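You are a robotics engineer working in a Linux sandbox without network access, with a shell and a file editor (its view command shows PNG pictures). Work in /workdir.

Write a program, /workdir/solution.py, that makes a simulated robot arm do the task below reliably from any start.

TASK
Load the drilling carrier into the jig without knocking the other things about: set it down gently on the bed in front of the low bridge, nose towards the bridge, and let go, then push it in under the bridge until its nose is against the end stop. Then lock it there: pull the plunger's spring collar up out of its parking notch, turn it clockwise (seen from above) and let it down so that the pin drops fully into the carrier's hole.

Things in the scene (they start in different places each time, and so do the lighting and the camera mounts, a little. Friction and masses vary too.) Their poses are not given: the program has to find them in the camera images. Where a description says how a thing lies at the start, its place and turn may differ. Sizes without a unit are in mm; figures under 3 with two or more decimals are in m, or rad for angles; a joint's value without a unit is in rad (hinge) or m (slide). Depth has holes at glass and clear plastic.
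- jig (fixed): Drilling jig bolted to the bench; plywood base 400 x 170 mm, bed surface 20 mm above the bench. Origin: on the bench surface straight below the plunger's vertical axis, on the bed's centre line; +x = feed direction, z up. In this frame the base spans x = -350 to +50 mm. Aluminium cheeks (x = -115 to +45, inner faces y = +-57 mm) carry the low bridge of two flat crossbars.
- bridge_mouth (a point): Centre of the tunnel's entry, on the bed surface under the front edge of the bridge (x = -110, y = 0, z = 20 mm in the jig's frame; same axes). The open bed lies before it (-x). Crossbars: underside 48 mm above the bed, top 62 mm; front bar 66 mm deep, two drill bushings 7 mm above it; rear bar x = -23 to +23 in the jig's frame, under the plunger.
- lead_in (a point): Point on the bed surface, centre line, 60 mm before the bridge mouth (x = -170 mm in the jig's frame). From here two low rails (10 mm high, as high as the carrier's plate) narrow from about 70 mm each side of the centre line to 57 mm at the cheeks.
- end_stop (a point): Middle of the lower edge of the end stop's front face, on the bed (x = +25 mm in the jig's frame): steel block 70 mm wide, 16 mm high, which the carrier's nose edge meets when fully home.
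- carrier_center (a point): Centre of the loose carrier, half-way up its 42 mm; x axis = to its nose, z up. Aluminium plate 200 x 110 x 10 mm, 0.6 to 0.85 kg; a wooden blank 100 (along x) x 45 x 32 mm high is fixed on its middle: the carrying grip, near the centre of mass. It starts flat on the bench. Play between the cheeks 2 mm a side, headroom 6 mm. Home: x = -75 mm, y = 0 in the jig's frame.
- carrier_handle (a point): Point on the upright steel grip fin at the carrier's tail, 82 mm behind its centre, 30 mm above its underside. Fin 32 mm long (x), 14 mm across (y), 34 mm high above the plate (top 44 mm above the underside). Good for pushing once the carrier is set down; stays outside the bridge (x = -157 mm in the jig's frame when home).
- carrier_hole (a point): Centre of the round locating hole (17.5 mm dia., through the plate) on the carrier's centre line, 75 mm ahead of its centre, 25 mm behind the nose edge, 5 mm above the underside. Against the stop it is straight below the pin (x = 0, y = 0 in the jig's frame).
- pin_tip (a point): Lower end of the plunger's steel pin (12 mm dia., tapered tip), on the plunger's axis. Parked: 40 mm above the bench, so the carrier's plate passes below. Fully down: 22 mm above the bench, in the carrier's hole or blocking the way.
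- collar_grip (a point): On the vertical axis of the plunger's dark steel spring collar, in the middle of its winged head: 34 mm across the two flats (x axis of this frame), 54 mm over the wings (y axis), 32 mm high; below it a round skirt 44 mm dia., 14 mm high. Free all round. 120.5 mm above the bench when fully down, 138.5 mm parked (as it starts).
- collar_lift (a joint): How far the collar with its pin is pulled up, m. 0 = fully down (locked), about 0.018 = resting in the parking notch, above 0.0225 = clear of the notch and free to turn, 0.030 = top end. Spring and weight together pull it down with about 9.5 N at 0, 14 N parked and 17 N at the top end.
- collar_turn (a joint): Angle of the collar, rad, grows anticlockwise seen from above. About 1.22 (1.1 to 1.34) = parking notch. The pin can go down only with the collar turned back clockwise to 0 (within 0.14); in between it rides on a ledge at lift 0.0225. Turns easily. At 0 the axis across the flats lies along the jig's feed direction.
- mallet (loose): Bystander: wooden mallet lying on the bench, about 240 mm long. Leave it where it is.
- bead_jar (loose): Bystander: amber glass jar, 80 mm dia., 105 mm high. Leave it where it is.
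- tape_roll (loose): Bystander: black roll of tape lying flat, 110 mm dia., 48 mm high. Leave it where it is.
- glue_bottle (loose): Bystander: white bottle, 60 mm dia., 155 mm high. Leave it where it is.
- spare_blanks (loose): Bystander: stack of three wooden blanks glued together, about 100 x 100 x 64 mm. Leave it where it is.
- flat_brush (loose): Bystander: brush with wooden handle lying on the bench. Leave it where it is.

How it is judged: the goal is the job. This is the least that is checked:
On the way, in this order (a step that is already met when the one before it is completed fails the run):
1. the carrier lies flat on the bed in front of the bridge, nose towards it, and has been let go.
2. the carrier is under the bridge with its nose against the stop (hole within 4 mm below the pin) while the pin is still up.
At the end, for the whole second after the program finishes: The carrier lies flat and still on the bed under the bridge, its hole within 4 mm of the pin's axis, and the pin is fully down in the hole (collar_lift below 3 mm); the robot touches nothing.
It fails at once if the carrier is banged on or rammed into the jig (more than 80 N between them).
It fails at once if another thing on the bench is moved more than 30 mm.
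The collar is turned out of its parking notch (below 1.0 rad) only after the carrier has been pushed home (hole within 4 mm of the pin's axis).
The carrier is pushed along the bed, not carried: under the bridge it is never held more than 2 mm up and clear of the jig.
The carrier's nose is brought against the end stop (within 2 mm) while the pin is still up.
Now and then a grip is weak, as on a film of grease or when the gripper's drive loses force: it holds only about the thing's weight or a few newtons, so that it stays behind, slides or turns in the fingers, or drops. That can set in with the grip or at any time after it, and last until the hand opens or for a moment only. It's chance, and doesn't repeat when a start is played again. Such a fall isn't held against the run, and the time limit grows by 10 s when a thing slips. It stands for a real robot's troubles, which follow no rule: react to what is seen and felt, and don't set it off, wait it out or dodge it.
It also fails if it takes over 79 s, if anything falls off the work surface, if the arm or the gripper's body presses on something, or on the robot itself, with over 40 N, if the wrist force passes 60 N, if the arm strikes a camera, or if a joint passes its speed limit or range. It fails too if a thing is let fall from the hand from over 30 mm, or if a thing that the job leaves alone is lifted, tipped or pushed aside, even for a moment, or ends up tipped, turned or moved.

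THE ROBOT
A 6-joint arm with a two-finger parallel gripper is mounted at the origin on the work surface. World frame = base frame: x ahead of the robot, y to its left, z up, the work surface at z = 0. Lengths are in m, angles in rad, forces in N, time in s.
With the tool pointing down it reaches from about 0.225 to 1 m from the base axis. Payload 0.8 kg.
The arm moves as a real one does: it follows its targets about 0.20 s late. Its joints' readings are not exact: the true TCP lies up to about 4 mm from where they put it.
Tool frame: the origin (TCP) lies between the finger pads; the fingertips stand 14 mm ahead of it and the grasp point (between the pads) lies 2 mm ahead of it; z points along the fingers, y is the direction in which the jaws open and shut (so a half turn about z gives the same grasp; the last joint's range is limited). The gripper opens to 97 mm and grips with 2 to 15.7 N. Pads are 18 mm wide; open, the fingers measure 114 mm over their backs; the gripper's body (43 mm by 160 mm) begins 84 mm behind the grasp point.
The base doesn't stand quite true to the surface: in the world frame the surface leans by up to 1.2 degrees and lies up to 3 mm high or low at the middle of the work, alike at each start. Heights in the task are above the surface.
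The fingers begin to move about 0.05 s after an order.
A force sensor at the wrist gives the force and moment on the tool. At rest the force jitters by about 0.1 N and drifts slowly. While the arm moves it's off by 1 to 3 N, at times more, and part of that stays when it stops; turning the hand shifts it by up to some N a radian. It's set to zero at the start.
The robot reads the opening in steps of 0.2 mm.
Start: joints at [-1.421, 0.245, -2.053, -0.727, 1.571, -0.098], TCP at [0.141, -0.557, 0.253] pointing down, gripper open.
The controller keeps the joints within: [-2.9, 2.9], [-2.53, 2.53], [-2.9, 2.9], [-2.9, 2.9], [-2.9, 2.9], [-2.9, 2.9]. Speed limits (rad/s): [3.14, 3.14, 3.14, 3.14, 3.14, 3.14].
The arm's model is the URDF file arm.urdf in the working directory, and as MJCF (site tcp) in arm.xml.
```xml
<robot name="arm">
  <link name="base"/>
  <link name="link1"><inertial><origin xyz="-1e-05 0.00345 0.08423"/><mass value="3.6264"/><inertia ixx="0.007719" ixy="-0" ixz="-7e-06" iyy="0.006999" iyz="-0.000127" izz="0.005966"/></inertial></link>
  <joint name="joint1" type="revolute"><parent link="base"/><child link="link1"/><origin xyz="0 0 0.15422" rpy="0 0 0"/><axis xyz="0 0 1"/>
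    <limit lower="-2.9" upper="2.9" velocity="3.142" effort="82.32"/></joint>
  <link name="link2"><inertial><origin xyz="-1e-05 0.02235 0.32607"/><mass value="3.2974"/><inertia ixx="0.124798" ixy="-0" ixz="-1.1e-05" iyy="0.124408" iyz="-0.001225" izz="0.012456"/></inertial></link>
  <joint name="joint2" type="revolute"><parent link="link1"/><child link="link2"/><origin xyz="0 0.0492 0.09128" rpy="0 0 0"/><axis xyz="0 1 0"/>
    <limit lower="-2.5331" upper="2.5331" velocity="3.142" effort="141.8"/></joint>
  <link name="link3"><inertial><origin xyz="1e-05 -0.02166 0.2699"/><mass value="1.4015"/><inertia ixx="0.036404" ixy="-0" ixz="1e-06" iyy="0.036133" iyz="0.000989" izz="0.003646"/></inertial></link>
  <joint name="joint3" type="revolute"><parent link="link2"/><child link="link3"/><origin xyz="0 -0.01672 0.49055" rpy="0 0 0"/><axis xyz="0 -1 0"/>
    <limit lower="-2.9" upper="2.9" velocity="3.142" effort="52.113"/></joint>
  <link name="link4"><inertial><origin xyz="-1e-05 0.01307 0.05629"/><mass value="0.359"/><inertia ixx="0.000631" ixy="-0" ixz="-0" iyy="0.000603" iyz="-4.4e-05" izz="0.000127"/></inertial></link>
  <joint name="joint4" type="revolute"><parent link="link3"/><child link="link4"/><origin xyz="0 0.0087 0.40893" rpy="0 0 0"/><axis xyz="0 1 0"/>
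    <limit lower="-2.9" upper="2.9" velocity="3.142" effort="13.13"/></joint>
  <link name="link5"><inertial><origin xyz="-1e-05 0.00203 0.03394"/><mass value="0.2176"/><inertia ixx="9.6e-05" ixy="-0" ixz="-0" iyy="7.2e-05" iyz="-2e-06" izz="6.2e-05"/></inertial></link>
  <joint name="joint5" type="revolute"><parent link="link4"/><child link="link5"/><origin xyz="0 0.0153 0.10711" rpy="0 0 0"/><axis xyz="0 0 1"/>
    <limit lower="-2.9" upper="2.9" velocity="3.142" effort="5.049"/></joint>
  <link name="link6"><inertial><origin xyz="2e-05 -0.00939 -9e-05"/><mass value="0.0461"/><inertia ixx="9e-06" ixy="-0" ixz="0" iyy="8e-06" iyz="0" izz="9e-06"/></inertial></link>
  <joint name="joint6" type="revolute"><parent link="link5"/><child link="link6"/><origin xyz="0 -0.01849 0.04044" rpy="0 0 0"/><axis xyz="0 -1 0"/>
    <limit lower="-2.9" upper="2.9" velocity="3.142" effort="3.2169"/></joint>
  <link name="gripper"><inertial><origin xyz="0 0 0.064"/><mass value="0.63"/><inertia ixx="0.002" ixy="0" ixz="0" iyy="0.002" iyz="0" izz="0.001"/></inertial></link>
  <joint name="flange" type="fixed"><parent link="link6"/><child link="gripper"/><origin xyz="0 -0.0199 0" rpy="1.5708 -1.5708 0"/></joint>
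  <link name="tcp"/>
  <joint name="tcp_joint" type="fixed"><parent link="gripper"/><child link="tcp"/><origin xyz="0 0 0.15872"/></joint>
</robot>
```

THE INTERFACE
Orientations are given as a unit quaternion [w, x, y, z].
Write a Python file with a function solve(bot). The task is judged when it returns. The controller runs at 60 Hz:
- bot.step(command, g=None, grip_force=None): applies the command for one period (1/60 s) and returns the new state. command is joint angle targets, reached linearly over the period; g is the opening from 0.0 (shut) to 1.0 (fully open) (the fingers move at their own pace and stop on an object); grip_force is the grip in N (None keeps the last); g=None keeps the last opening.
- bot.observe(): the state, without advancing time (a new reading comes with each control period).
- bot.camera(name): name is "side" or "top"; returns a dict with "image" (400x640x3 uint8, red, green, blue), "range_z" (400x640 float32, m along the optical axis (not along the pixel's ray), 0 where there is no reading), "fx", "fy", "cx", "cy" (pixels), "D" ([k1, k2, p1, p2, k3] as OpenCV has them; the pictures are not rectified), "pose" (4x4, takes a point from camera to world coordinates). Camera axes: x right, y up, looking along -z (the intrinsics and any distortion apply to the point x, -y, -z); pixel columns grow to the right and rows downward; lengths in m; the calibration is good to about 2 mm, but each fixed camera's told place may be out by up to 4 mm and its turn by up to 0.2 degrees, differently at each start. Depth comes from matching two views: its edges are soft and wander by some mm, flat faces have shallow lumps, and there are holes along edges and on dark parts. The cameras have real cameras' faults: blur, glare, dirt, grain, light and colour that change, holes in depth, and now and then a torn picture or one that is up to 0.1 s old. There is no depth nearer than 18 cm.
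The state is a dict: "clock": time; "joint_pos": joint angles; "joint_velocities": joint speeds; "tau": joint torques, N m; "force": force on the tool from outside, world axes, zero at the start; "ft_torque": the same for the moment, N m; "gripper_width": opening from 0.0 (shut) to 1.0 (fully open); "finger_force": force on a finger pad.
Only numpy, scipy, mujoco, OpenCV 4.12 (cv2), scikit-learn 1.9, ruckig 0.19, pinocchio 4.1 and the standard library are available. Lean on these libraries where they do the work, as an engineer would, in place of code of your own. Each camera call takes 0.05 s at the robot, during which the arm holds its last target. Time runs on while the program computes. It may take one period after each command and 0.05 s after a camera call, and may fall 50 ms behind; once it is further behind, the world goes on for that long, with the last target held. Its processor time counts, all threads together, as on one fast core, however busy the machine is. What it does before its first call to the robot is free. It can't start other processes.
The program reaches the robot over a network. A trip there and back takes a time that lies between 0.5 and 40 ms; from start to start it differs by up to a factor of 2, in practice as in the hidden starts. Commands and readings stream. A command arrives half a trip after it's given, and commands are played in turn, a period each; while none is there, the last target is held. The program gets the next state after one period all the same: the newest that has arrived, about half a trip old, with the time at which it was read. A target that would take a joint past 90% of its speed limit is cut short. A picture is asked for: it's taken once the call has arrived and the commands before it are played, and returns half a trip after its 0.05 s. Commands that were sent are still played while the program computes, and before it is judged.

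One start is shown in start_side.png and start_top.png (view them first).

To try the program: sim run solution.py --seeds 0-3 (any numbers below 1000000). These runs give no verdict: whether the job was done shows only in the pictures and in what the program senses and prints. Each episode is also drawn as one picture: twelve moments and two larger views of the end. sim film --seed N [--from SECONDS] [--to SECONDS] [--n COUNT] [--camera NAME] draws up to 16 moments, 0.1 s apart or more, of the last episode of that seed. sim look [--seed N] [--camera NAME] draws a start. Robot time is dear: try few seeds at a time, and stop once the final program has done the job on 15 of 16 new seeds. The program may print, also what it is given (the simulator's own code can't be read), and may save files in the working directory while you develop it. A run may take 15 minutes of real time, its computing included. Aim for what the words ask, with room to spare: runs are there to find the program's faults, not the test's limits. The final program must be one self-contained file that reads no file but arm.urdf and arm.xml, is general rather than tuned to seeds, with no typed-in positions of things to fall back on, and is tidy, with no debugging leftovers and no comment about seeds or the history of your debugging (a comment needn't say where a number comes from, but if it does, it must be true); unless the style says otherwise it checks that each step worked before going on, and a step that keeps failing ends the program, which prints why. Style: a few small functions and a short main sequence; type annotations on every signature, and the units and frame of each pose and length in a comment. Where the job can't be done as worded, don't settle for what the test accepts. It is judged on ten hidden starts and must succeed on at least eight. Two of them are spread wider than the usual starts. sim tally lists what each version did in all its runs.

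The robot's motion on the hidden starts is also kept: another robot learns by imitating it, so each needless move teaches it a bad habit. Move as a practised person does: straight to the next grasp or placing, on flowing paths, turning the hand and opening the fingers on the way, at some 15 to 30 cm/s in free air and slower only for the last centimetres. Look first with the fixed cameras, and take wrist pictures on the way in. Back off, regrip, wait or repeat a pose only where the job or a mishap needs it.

View /workdir/start_side.png

View /workdir/start_top.png

```bash
cd /workdir; ls -la; cat arm.xml; sim --help; sim run --help; sim film --help; sim look --help; nproc
```

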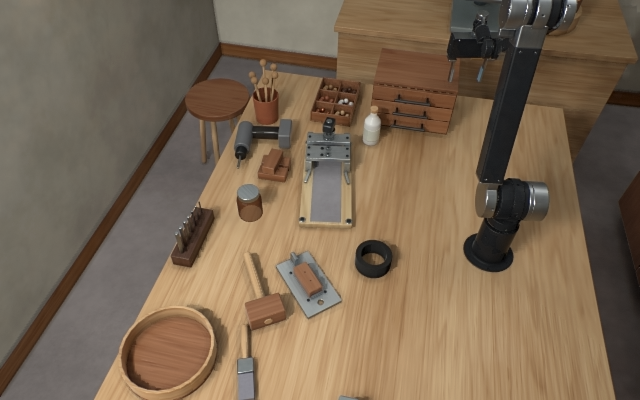

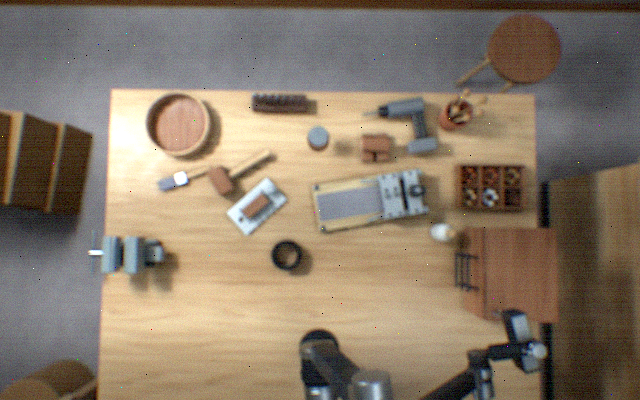

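```text
total 816
drwxr-xr-x  3 agent agent   4096 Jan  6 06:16 .
drwxr-xr-x 23 root  root    4096 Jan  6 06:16 ..
-rw-r--r--  1 agent agent   3025 Jan  1  1970 arm.urdf
-rw-r--r--  1 agent agent   2066 Jan  1  1970 arm.xml
drwxr-xr-x  2 agent agent   4096 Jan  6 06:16 pics
-rw-r--r--  1 agent agent 292845 Jan  1  1970 start_side.png
-rw-r--r--  1 agent agent 516848 Jan  1  1970 start_top.png
<mujoco model="arm">
  <compiler angle="radian" eulerseq="XYZ"/>
  <worldbody>
    <body name="link1" pos="0 0 0.15422" euler="0 0 0">
      <joint name="joint1" axis="0 0 1" range="-2.9 2.9" armature="1.65"/>
      <inertial pos="-1e-05 0.00345 0.08423" mass="3.6264" fullinertia="0.007719 0.006999 0.005966 -0 -7e-06 -0.000127"/>
      <body name="link2" pos="0 0.0492 0.09128" euler="0 0 0">
        <joint name="joint2" axis="0 1 0" range="-2.5331 2.5331" armature="4.02"/>
        <inertial pos="-1e-05 0.02235 0.32607" mass="3.2974" fullinertia="0.124798 0.124408 0.012456 -0 -1.1e-05 -0.001225"/>
        <body name="link3" pos="0 -0.01672 0.49055" euler="0 0 0">
          <joint name="joint3" axis="0 -1 0" range="-2.9 2.9" armature="0.861"/>
          <inertial pos="1e-05 -0.02166 0.2699" mass="1.4015" fullinertia="0.036404 0.036133 0.003646 -0 1e-06 0.000989"/>
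          <body name="link4" pos="0 0.0087 0.40893" euler="0 0 0">
            <joint name="joint4" axis="0 1 0" range="-2.9 2.9" armature="0.103"/>
            <inertial pos="-1e-05 0.01307 0.05629" mass="0.359" fullinertia="0.000631 0.000603 0.000127 -0 -0 -4.4e-05"/>
            <body name="link5" pos="0 0.0153 0.10711" euler="0 0 0">
              <joint name="joint5" axis="0 0 1" range="-2.9 2.9" armature="0.012"/>
              <inertial pos="-1e-05 0.00203 0.03394" mass="0.2176" fullinertia="9.6e-05 7.2e-05 6.2e-05 -0 -0 -2e-06"/>
              <body name="link6" pos="0 -0.01849 0.04044" euler="0 0 0">
                <joint name="joint6" axis="0 -1 0" range="-2.9 2.9" armature="0.00462"/>
                <inertial pos="2e-05 -0.00939 -9e-05" mass="0.0461" fullinertia="9e-06 8e-06 9e-06 -0 0 0"/>
                <body name="gripper" pos="0 -0.0199 0" euler="1.5708 -1.5708 0">
                  <inertial pos="0 0 0.064" mass="0.63" diaginertia="0.002 0.002 0.001"/>
                  <site name="tcp" pos="0 0 0.15872"/>
                </body>
              </body>
            </body>
          </body>
        </body>
      </body>
    </body>
  </worldbody>
</mujoco>usage: sim [-h] {run,look,film,tally} ...

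positional arguments:
  {run,look,film,tally}

options:
  -h, --help            show this help message and exit
usage: sim run [-h] [--seeds SEEDS] [--film] program

positional arguments:
  program

options:
  -h, --help     show this help message and exit
  --seeds SEEDS
  --film
usage: sim film [-h] [--seed SEED] [--from START] [--to STOP] [--n N]
                [--camera CAMERA]

options:
  -h, --help       show this help message and exit
  --seed SEED
  --from START
  --to STOP
  --n N
  --camera CAMERA
usage: sim look [-h] [--seed SEED] [--camera CAMERA]

options:
  -h, --help       show this help message and exit
  --seed SEED
  --camera CAMERA
4
```

```bash
cd /workdir; mkdir -p dev data; cat > dev/grab.py <<'E'
import numpy as np, pickle, time, os
def solve(bot):
    s=bot.observe(); print(s)
    out=[]
    for i in range(4):
        for n in ("side","top"):
            c=bot.camera(n); c['name']=n; out.append(c)
    print(bot.observe())
    k=len(os.listdir('/workdir/data'))
    pickle.dump(out,open(f'/workdir/data/g{k}.pkl','wb'))
    for c in out[:2]: print({k:v for k,v in c.items() if k not in('image','range_z')})
E
time sim run dev/grab.py --seeds 0-5; ls data pics; sim tally; python -c "import matplotlib" 
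```

```text
seed 0: ran (1.91 s)
  peaks (forces smoothed over 0.04 s; joint_speed as a share of its limit): {'wrist_N': 0.02, 'joint_speed': 0.0}
  printed:
    {'clock': 0.0, 'joint_pos': array([-1.42141586,  0.24579932, -2.05320952, -0.726154  ,  1.5707954 ,
           -0.09841309]), 'joint_velocities': array([ 4.60747275e-04, -2.61839967e-04, -8.14319414e-04,  5.41573833e-04,
           -3.79023751e-04, -4.91225507e-05]), 'tau': array([ 1.92182075e-01, -1.85914403e+01,  7.93998839e+00, -1.52361278e+00,
           -3.04329454e-03,  1.28020301e-02]), 'force': array([0., 0., 0.]), 'ft_torque': array([-6.72903191e-05, -9.46796288e-04,  5.72726921e-04]), 'finger_force': 0.0, 'gripper_width': 0.9992957746478872}
    {'clock': 0.6, 'joint_pos': array([-1.42141225,  0.24580151, -2.05321632, -0.7261594 ,  1.57079581,
           -0.09840305]), 'joint_velocities': array([-0.00023755,  0.00025917,  0.00081687, -0.00042188,  0.00066013,
           -0.00038141]), 'tau': array([ 1.74393756e-01, -2.11606799e+01,  7.98265113e+00, -1.46477993e+00,
           -3.09065886e-03, -5.58759965e-02]), 'force': array([-0.04306448, -0.0285919 ,  0.01132996]), 'ft_torque': array([0.01461251, 0.01859132, 0.00899887]), 'finger_force': 0.0, 'gripper_width': 0.9992957746478872}
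    {'fx': 500.2, 'fy': 500.2, 'cx': 316.6, 'cy': 198.5, 'D': array([0.069, 0.   , 0.   , 0.   , 0.   ]), 'pose': array([[-0.97501589,  0.17916563, -0.13131522,  0.33248782],
           [-0.22087441, -0.7190553 ,  0.65891879,  1.01872933],
           [ 0.02363269,  0.67146047,  0.74066344,  1.24441629],
           [ 0.        ,  0.        ,  0.        ,  1.        ]]), 'name': 'side'}
    {'fx': 427.825, 'fy': 427.825, 'cx': 319.84, 'cy': 199.305, 'D': array([0., 0., 0., 0., 0.]), 'pose': array([[-0.00587518,  0.99771331, -0.06733229,  0.43460632],
           [-0.99991935, -0.00510332,  0.01162971,  0.02144037],
           [ 0.0112595 ,  0.06739519,  0.99766282,  1.57604928],
           [ 0.        ,  0.        ,  0.        ,  1.        ]]), 'name': 'top'}
seed 1: ran (1.98 s, 0.07 s of it while the program computed)
  peaks (forces smoothed over 0.04 s; joint_speed as a share of its limit): {'wrist_N': 0.02, 'joint_speed': 0.0}
  printed:
    {'clock': 0.0, 'joint_pos': array([-1.42140978,  0.24580489, -2.053218  , -0.72616005,  1.57079712,
           -0.098397  ]), 'joint_velocities': array([-0.00010389,  0.00013619, -0.00069389,  0.00084741,  0.00119218,
            0.00066332]), 'tau': array([  0.19913145, -18.63346312,   7.95584927,  -1.51885365,
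             0.03236916,   0.02982609]), 'force': array([0., 0., 0.]), 'ft_torque': array([0.01097391, 0.00731552, 0.00413509]), 'finger_force': 0.0, 'gripper_width': 0.9992957746478872}
    {'clock': 0.675, 'joint_pos': array([-1.42141623,  0.24580404, -2.05321466, -0.72615978,  1.5707992 ,
           -0.09840488]), 'joint_velocities': array([ 0.00033147,  0.00014366,  0.00063242, -0.00079766, -0.00023466,
            0.00051866]), 'tau': array([ 1.31088212e-01, -2.11293870e+01,  7.96370219e+00, -1.54704777e+00,
           -1.46774349e-02,  4.25883108e-02]), 'force': array([-0.07756038,  0.01944834, -0.03313547]), 'ft_torque': array([ 0.00410257, -0.00752965, -0.00300317]), 'finger_force': 0.0, 'gripper_width': 0.9992957746478872}
    {'fx': 500.2, 'fy': 500.2, 'cx': 316.6, 'cy': 198.5, 'D': array([0.069, 0.   , 0.   , 0.   , 0.   ]), 'pose': array([[-0.98222658,  0.13670275, -0.12862079,  0.33212307],
           [-0.1876472 , -0.73127803,  0.65575984,  1.03340449],
           [-0.00441339,  0.66824007,  0.74393261,  1.25845481],
           [ 0.        ,  0.        ,  0.        ,  1.        ]]), 'name': 'side'}
    {'fx': 427.825, 'fy': 427.825, 'cx': 319.84, 'cy': 199.305, 'D': array([0., 0., 0., 0., 0.]), 'pose': array([[-0.02018114,  0.9970127 , -0.07455468,  0.4197736 ],
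           [-0.99976518, -0.01953557,  0.00937817,  0.03148021],
           [ 0.00789369,  0.07472644,  0.99717283,  1.5987309 ],
           [ 0.        ,  0.        ,  0.        ,  1.        ]]), 'name': 'top'}
seed 2: ran (1.89 s)
  peaks (forces smoothed over 0.04 s; joint_speed as a share of its limit): {'wrist_N': 0.02, 'joint_speed': 0.0}
  printed:
    {'clock': 0.0, 'joint_pos': array([-1.42140159,  0.2458051 , -2.05321409, -0.72615457,  1.5707905 ,
           -0.09839212]), 'joint_velocities': array([-0.00020571, -0.0003736 ,  0.00052258,  0.00117599,  0.00079654,
           -0.0006495 ]), 'tau': array([ 1.92297199e-01, -1.86617113e+01,  7.93873603e+00, -1.52425163e+00,
           -1.35457049e-04, -2.31006317e-02]), 'force': array([0., 0., 0.]), 'ft_torque': array([-0.00016846,  0.00159427,  0.00120223]), 'finger_force': 0.0, 'gripper_width': 0.9992957746478872}
    {'clock': 0.5833, 'joint_pos': array([-1.42140727,  0.24581077, -2.05321986, -0.72614729,  1.57079413,
           -0.09841234]), 'joint_velocities': array([-4.15974681e-05, -2.65509074e-05,  6.05863845e-04, -7.71711996e-05,
           -4.21990654e-05, -2.49589619e-04]), 'tau': array([ 1.72527244e-01, -2.11442631e+01,  7.94485925e+00, -1.50488717e+00,
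           -1.47656356e-02, -7.08005977e-03]), 'force': array([0.02668073, 0.00514426, 0.02837248]), 'ft_torque': array([ 0.00950305, -0.00585096,  0.00110305]), 'finger_force': 0.0, 'gripper_width': 0.9992957746478872}
    {'fx': 500.2, 'fy': 500.2, 'cx': 316.6, 'cy': 198.5, 'D': array([0.069, 0.   , 0.   , 0.   , 0.   ]), 'pose': array([[-0.97447964,  0.1749888 , -0.14059999,  0.32803188],
           [-0.224093  , -0.72178465,  0.65483528,  1.03631358],
           [ 0.01310593,  0.66963112,  0.74257821,  1.27986711],
           [ 0.        ,  0.        ,  0.        ,  1.        ]]), 'name': 'side'}
    {'fx': 427.825, 'fy': 427.825, 'cx': 319.84, 'cy': 199.305, 'D': array([0., 0., 0., 0., 0.]), 'pose': array([[ 0.01515253,  0.99734302, -0.07125516,  0.42947566],
           [-0.99942222,  0.01727538,  0.02927105,  0.04942085],
           [ 0.03042424,  0.07077046,  0.99702854,  1.60154461],
           [ 0.        ,  0.        ,  0.        ,  1.        ]]), 'name': 'top'}
seed 3: ran (1.94 s)
  peaks (forces smoothed over 0.04 s; joint_speed as a share of its limit): {'wrist_N': 0.02, 'joint_speed': 0.0}
  printed:
    {'clock': 0.0, 'joint_pos': array([-1.42140749,  0.245804  , -2.05322016, -0.72615526,  1.57080531,
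           -0.0984002 ]), 'joint_velocities': array([-3.40173682e-04,  4.00213455e-04,  9.27077116e-05,  1.33852798e-03,
            1.40492955e-04, -4.57759550e-04]), 'tau': array([ 1.65475450e-01, -1.87091711e+01,  7.93151641e+00, -1.48829876e+00,
            1.49868833e-02, -4.61217613e-03]), 'force': array([0., 0., 0.]), 'ft_torque': array([-0.00863915,  0.00135313,  0.00658584]), 'finger_force': 0.0, 'gripper_width': 0.9992957746478872}
    {'clock': 0.625, 'joint_pos': array([-1.42141573,  0.24580771, -2.05322412, -0.72615889,  1.57079556,
           -0.09840761]), 'joint_velocities': array([ 1.27253557e-03,  4.85715116e-04, -3.21900157e-04,  6.13089854e-04,
            1.03116267e-03,  3.66230577e-05]), 'tau': array([ 1.83161495e-01, -2.11299054e+01,  7.94197858e+00, -1.54237497e+00,
           -1.79647883e-02,  1.34819561e-02]), 'force': array([-0.05129461,  0.05551596, -0.01233458]), 'ft_torque': array([-0.00308848,  0.00785669,  0.00221861]), 'finger_force': 0.0, 'gripper_width': 0.9992957746478872}
    {'fx': 500.2, 'fy': 500.2, 'cx': 316.6, 'cy': 198.5, 'D': array([0.069, 0.   , 0.   , 0.   , 0.   ]), 'pose': array([[-0.97660923,  0.16742062, -0.13492495,  0.31207658],
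           [-0.21429193, -0.70616683,  0.67483878,  1.04066384],
           [ 0.01770241,  0.68796711,  0.72552593,  1.24413323],
           [ 0.        ,  0.        ,  0.        ,  1.        ]]), 'name': 'side'}
    {'fx': 427.825, 'fy': 427.825, 'cx': 319.84, 'cy': 199.305, 'D': array([0., 0., 0., 0., 0.]), 'pose': array([[ 2.33086954e-02,  9.98584535e-01, -4.78082683e-02,
             4.42750060e-01],
           [-9.99724740e-01,  2.34098478e-02,  1.55689571e-03,
             3.25113981e-02],
           [ 2.67387626e-03,  4.77588194e-02,  9.98855318e-01,
             1.60292582e+00],
           [ 0.00000000e+00,  0.00000000e+00,  0.00000000e+00,
             1.00000000e+00]]), 'name': 'top'}
seed 4: ran (1.97 s)
  peaks (forces smoothed over 0.04 s; joint_speed as a share of its limit): {'wrist_N': 0.02, 'joint_speed': 0.0}
  printed:
    {'clock': 0.0, 'joint_pos': array([-1.42140834,  0.24580515, -2.05321581, -0.72615038,  1.57079839,
           -0.09840062]), 'joint_velocities': array([-3.67919820e-05,  1.85601694e-04, -2.28892760e-04,  5.16933939e-04,
           -7.50641583e-05,  1.45101930e-04]), 'tau': array([ 1.86708428e-01, -1.86865759e+01,  7.93137287e+00, -1.51154326e+00,
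           -2.87949314e-02, -1.75530385e-02]), 'force': array([0., 0., 0.]), 'ft_torque': array([ 0.00153252, -0.00286632,  0.01341296]), 'finger_force': 0.0, 'gripper_width': 0.9992957746478872}
    {'clock': 0.6583, 'joint_pos': array([-1.42140819,  0.24580247, -2.05322023, -0.72616432,  1.57079333,
           -0.09839413]), 'joint_velocities': array([ 6.43474833e-05,  8.33919975e-04, -1.95604358e-04, -9.57554907e-04,
           -4.29380640e-04, -3.19241615e-05]), 'tau': array([ 1.38766058e-01, -2.11334123e+01,  7.97498845e+00, -1.51373983e+00,
            1.84583183e-02, -5.59614203e-03]), 'force': array([-0.03892191, -0.05090727, -0.06591185]), 'ft_torque': array([-0.00378777,  0.0031653 , -0.001188  ]), 'finger_force': 0.0, 'gripper_width': 0.9992957746478872}
    {'fx': 500.2, 'fy': 500.2, 'cx': 316.6, 'cy': 198.5, 'D': array([0.069, 0.   , 0.   , 0.   , 0.   ]), 'pose': array([[-0.98421191,  0.14161573, -0.10616922,  0.34797689],
           [-0.17642625, -0.73694471,  0.652523  ,  1.00709263],
           [ 0.01416668,  0.66095195,  0.75029449,  1.27306137],
           [ 0.        ,  0.        ,  0.        ,  1.        ]]), 'name': 'side'}
    {'fx': 427.825, 'fy': 427.825, 'cx': 319.84, 'cy': 199.305, 'D': array([0., 0., 0., 0., 0.]), 'pose': array([[ 1.33178423e-02,  9.96915711e-01, -7.73414462e-02,
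             4.20457631e-01],
           [-9.99910399e-01,  1.31733030e-02, -2.37875394e-03,
             1.87100746e-02],
           [-1.35257488e-03,  7.73661962e-02,  9.97001827e-01,
             1.60311348e+00],
           [ 0.00000000e+00,  0.00000000e+00,  0.00000000e+00,
             1.00000000e+00]]), 'name': 'top'}
seed 5: ran (1.98 s)
  peaks (forces smoothed over 0.04 s; joint_speed as a share of its limit): {'wrist_N': 0.02, 'joint_speed': 0.0}
  printed:
    {'clock': 0.0, 'joint_pos': array([-1.42140703,  0.2457987 , -2.05321739, -0.72616453,  1.57079954,
           -0.09840826]), 'joint_velocities': array([ 2.74315179e-04,  8.53976067e-04, -3.94717608e-04,  1.52636283e-04,
            5.53441603e-04, -6.19604528e-05]), 'tau': array([ 1.89878276e-01, -1.87453102e+01,  7.89927477e+00, -1.49677281e+00,
           -3.73960137e-02,  1.49030427e-02]), 'force': array([0., 0., 0.]), 'ft_torque': array([-0.01290851, -0.00454007, -0.00110128]), 'finger_force': 0.0, 'gripper_width': 0.9992957746478872}
    {'clock': 0.6667, 'joint_pos': array([-1.42141122,  0.24579573, -2.05321497, -0.72615649,  1.57079463,
           -0.0983949 ]), 'joint_velocities': array([ 0.00017476, -0.00025878, -0.00048496,  0.00062058,  0.00085965,
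           -0.00018011]), 'tau': array([ 1.82784986e-01, -2.11631525e+01,  7.91864571e+00, -1.51003240e+00,
            1.96324668e-02,  7.56308121e-04]), 'force': array([ 0.04215596, -0.05723479,  0.00589723]), 'ft_torque': array([-0.00384201, -0.01253839,  0.01140395]), 'finger_force': 0.0, 'gripper_width': 0.9992957746478872}
    {'fx': 500.2, 'fy': 500.2, 'cx': 316.6, 'cy': 198.5, 'D': array([0.069, 0.   , 0.   , 0.   , 0.   ]), 'pose': array([[-0.98093474,  0.1377059 , -0.13712811,  0.31628747],
           [-0.19417348, -0.72347346,  0.66248231,  1.0303329 ],
           [-0.00798083,  0.67647855,  0.73641909,  1.26296019],
           [ 0.        ,  0.        ,  0.        ,  1.        ]]), 'name': 'side'}
    {'fx': 427.825, 'fy': 427.825, 'cx': 319.84, 'cy': 199.305, 'D': array([0., 0., 0., 0., 0.]), 'pose': array([[-0.01469558,  0.99789782, -0.06311876,  0.42861129],
           [-0.99962353, -0.01319958,  0.0240534 ,  0.04389023],
           [ 0.0231697 ,  0.06344848,  0.99771612,  1.58987877],
           [ 0.        ,  0.        ,  0.        ,  1.        ]]), 'name': 'top'}
6 run
data:
g0.pkl
g1.pkl
g2.pkl
g3.pkl
g4.pkl
g5.pkl

pics:
version 1, dev/grab.py: 6 runs, on seeds 0-5; peak wrist force 0 N, highest fall 0 mm, largest shift of a thing to be left alone 0 mm
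The program as it stands hasn't run.

real	0m32.376s
user	0m0.042s
sys	0m0.018s
Traceback (most recent call last):
  File "<string>", line 1, in <module>
    import matplotlib
ModuleNotFoundError: No module named 'matplotlib'
```

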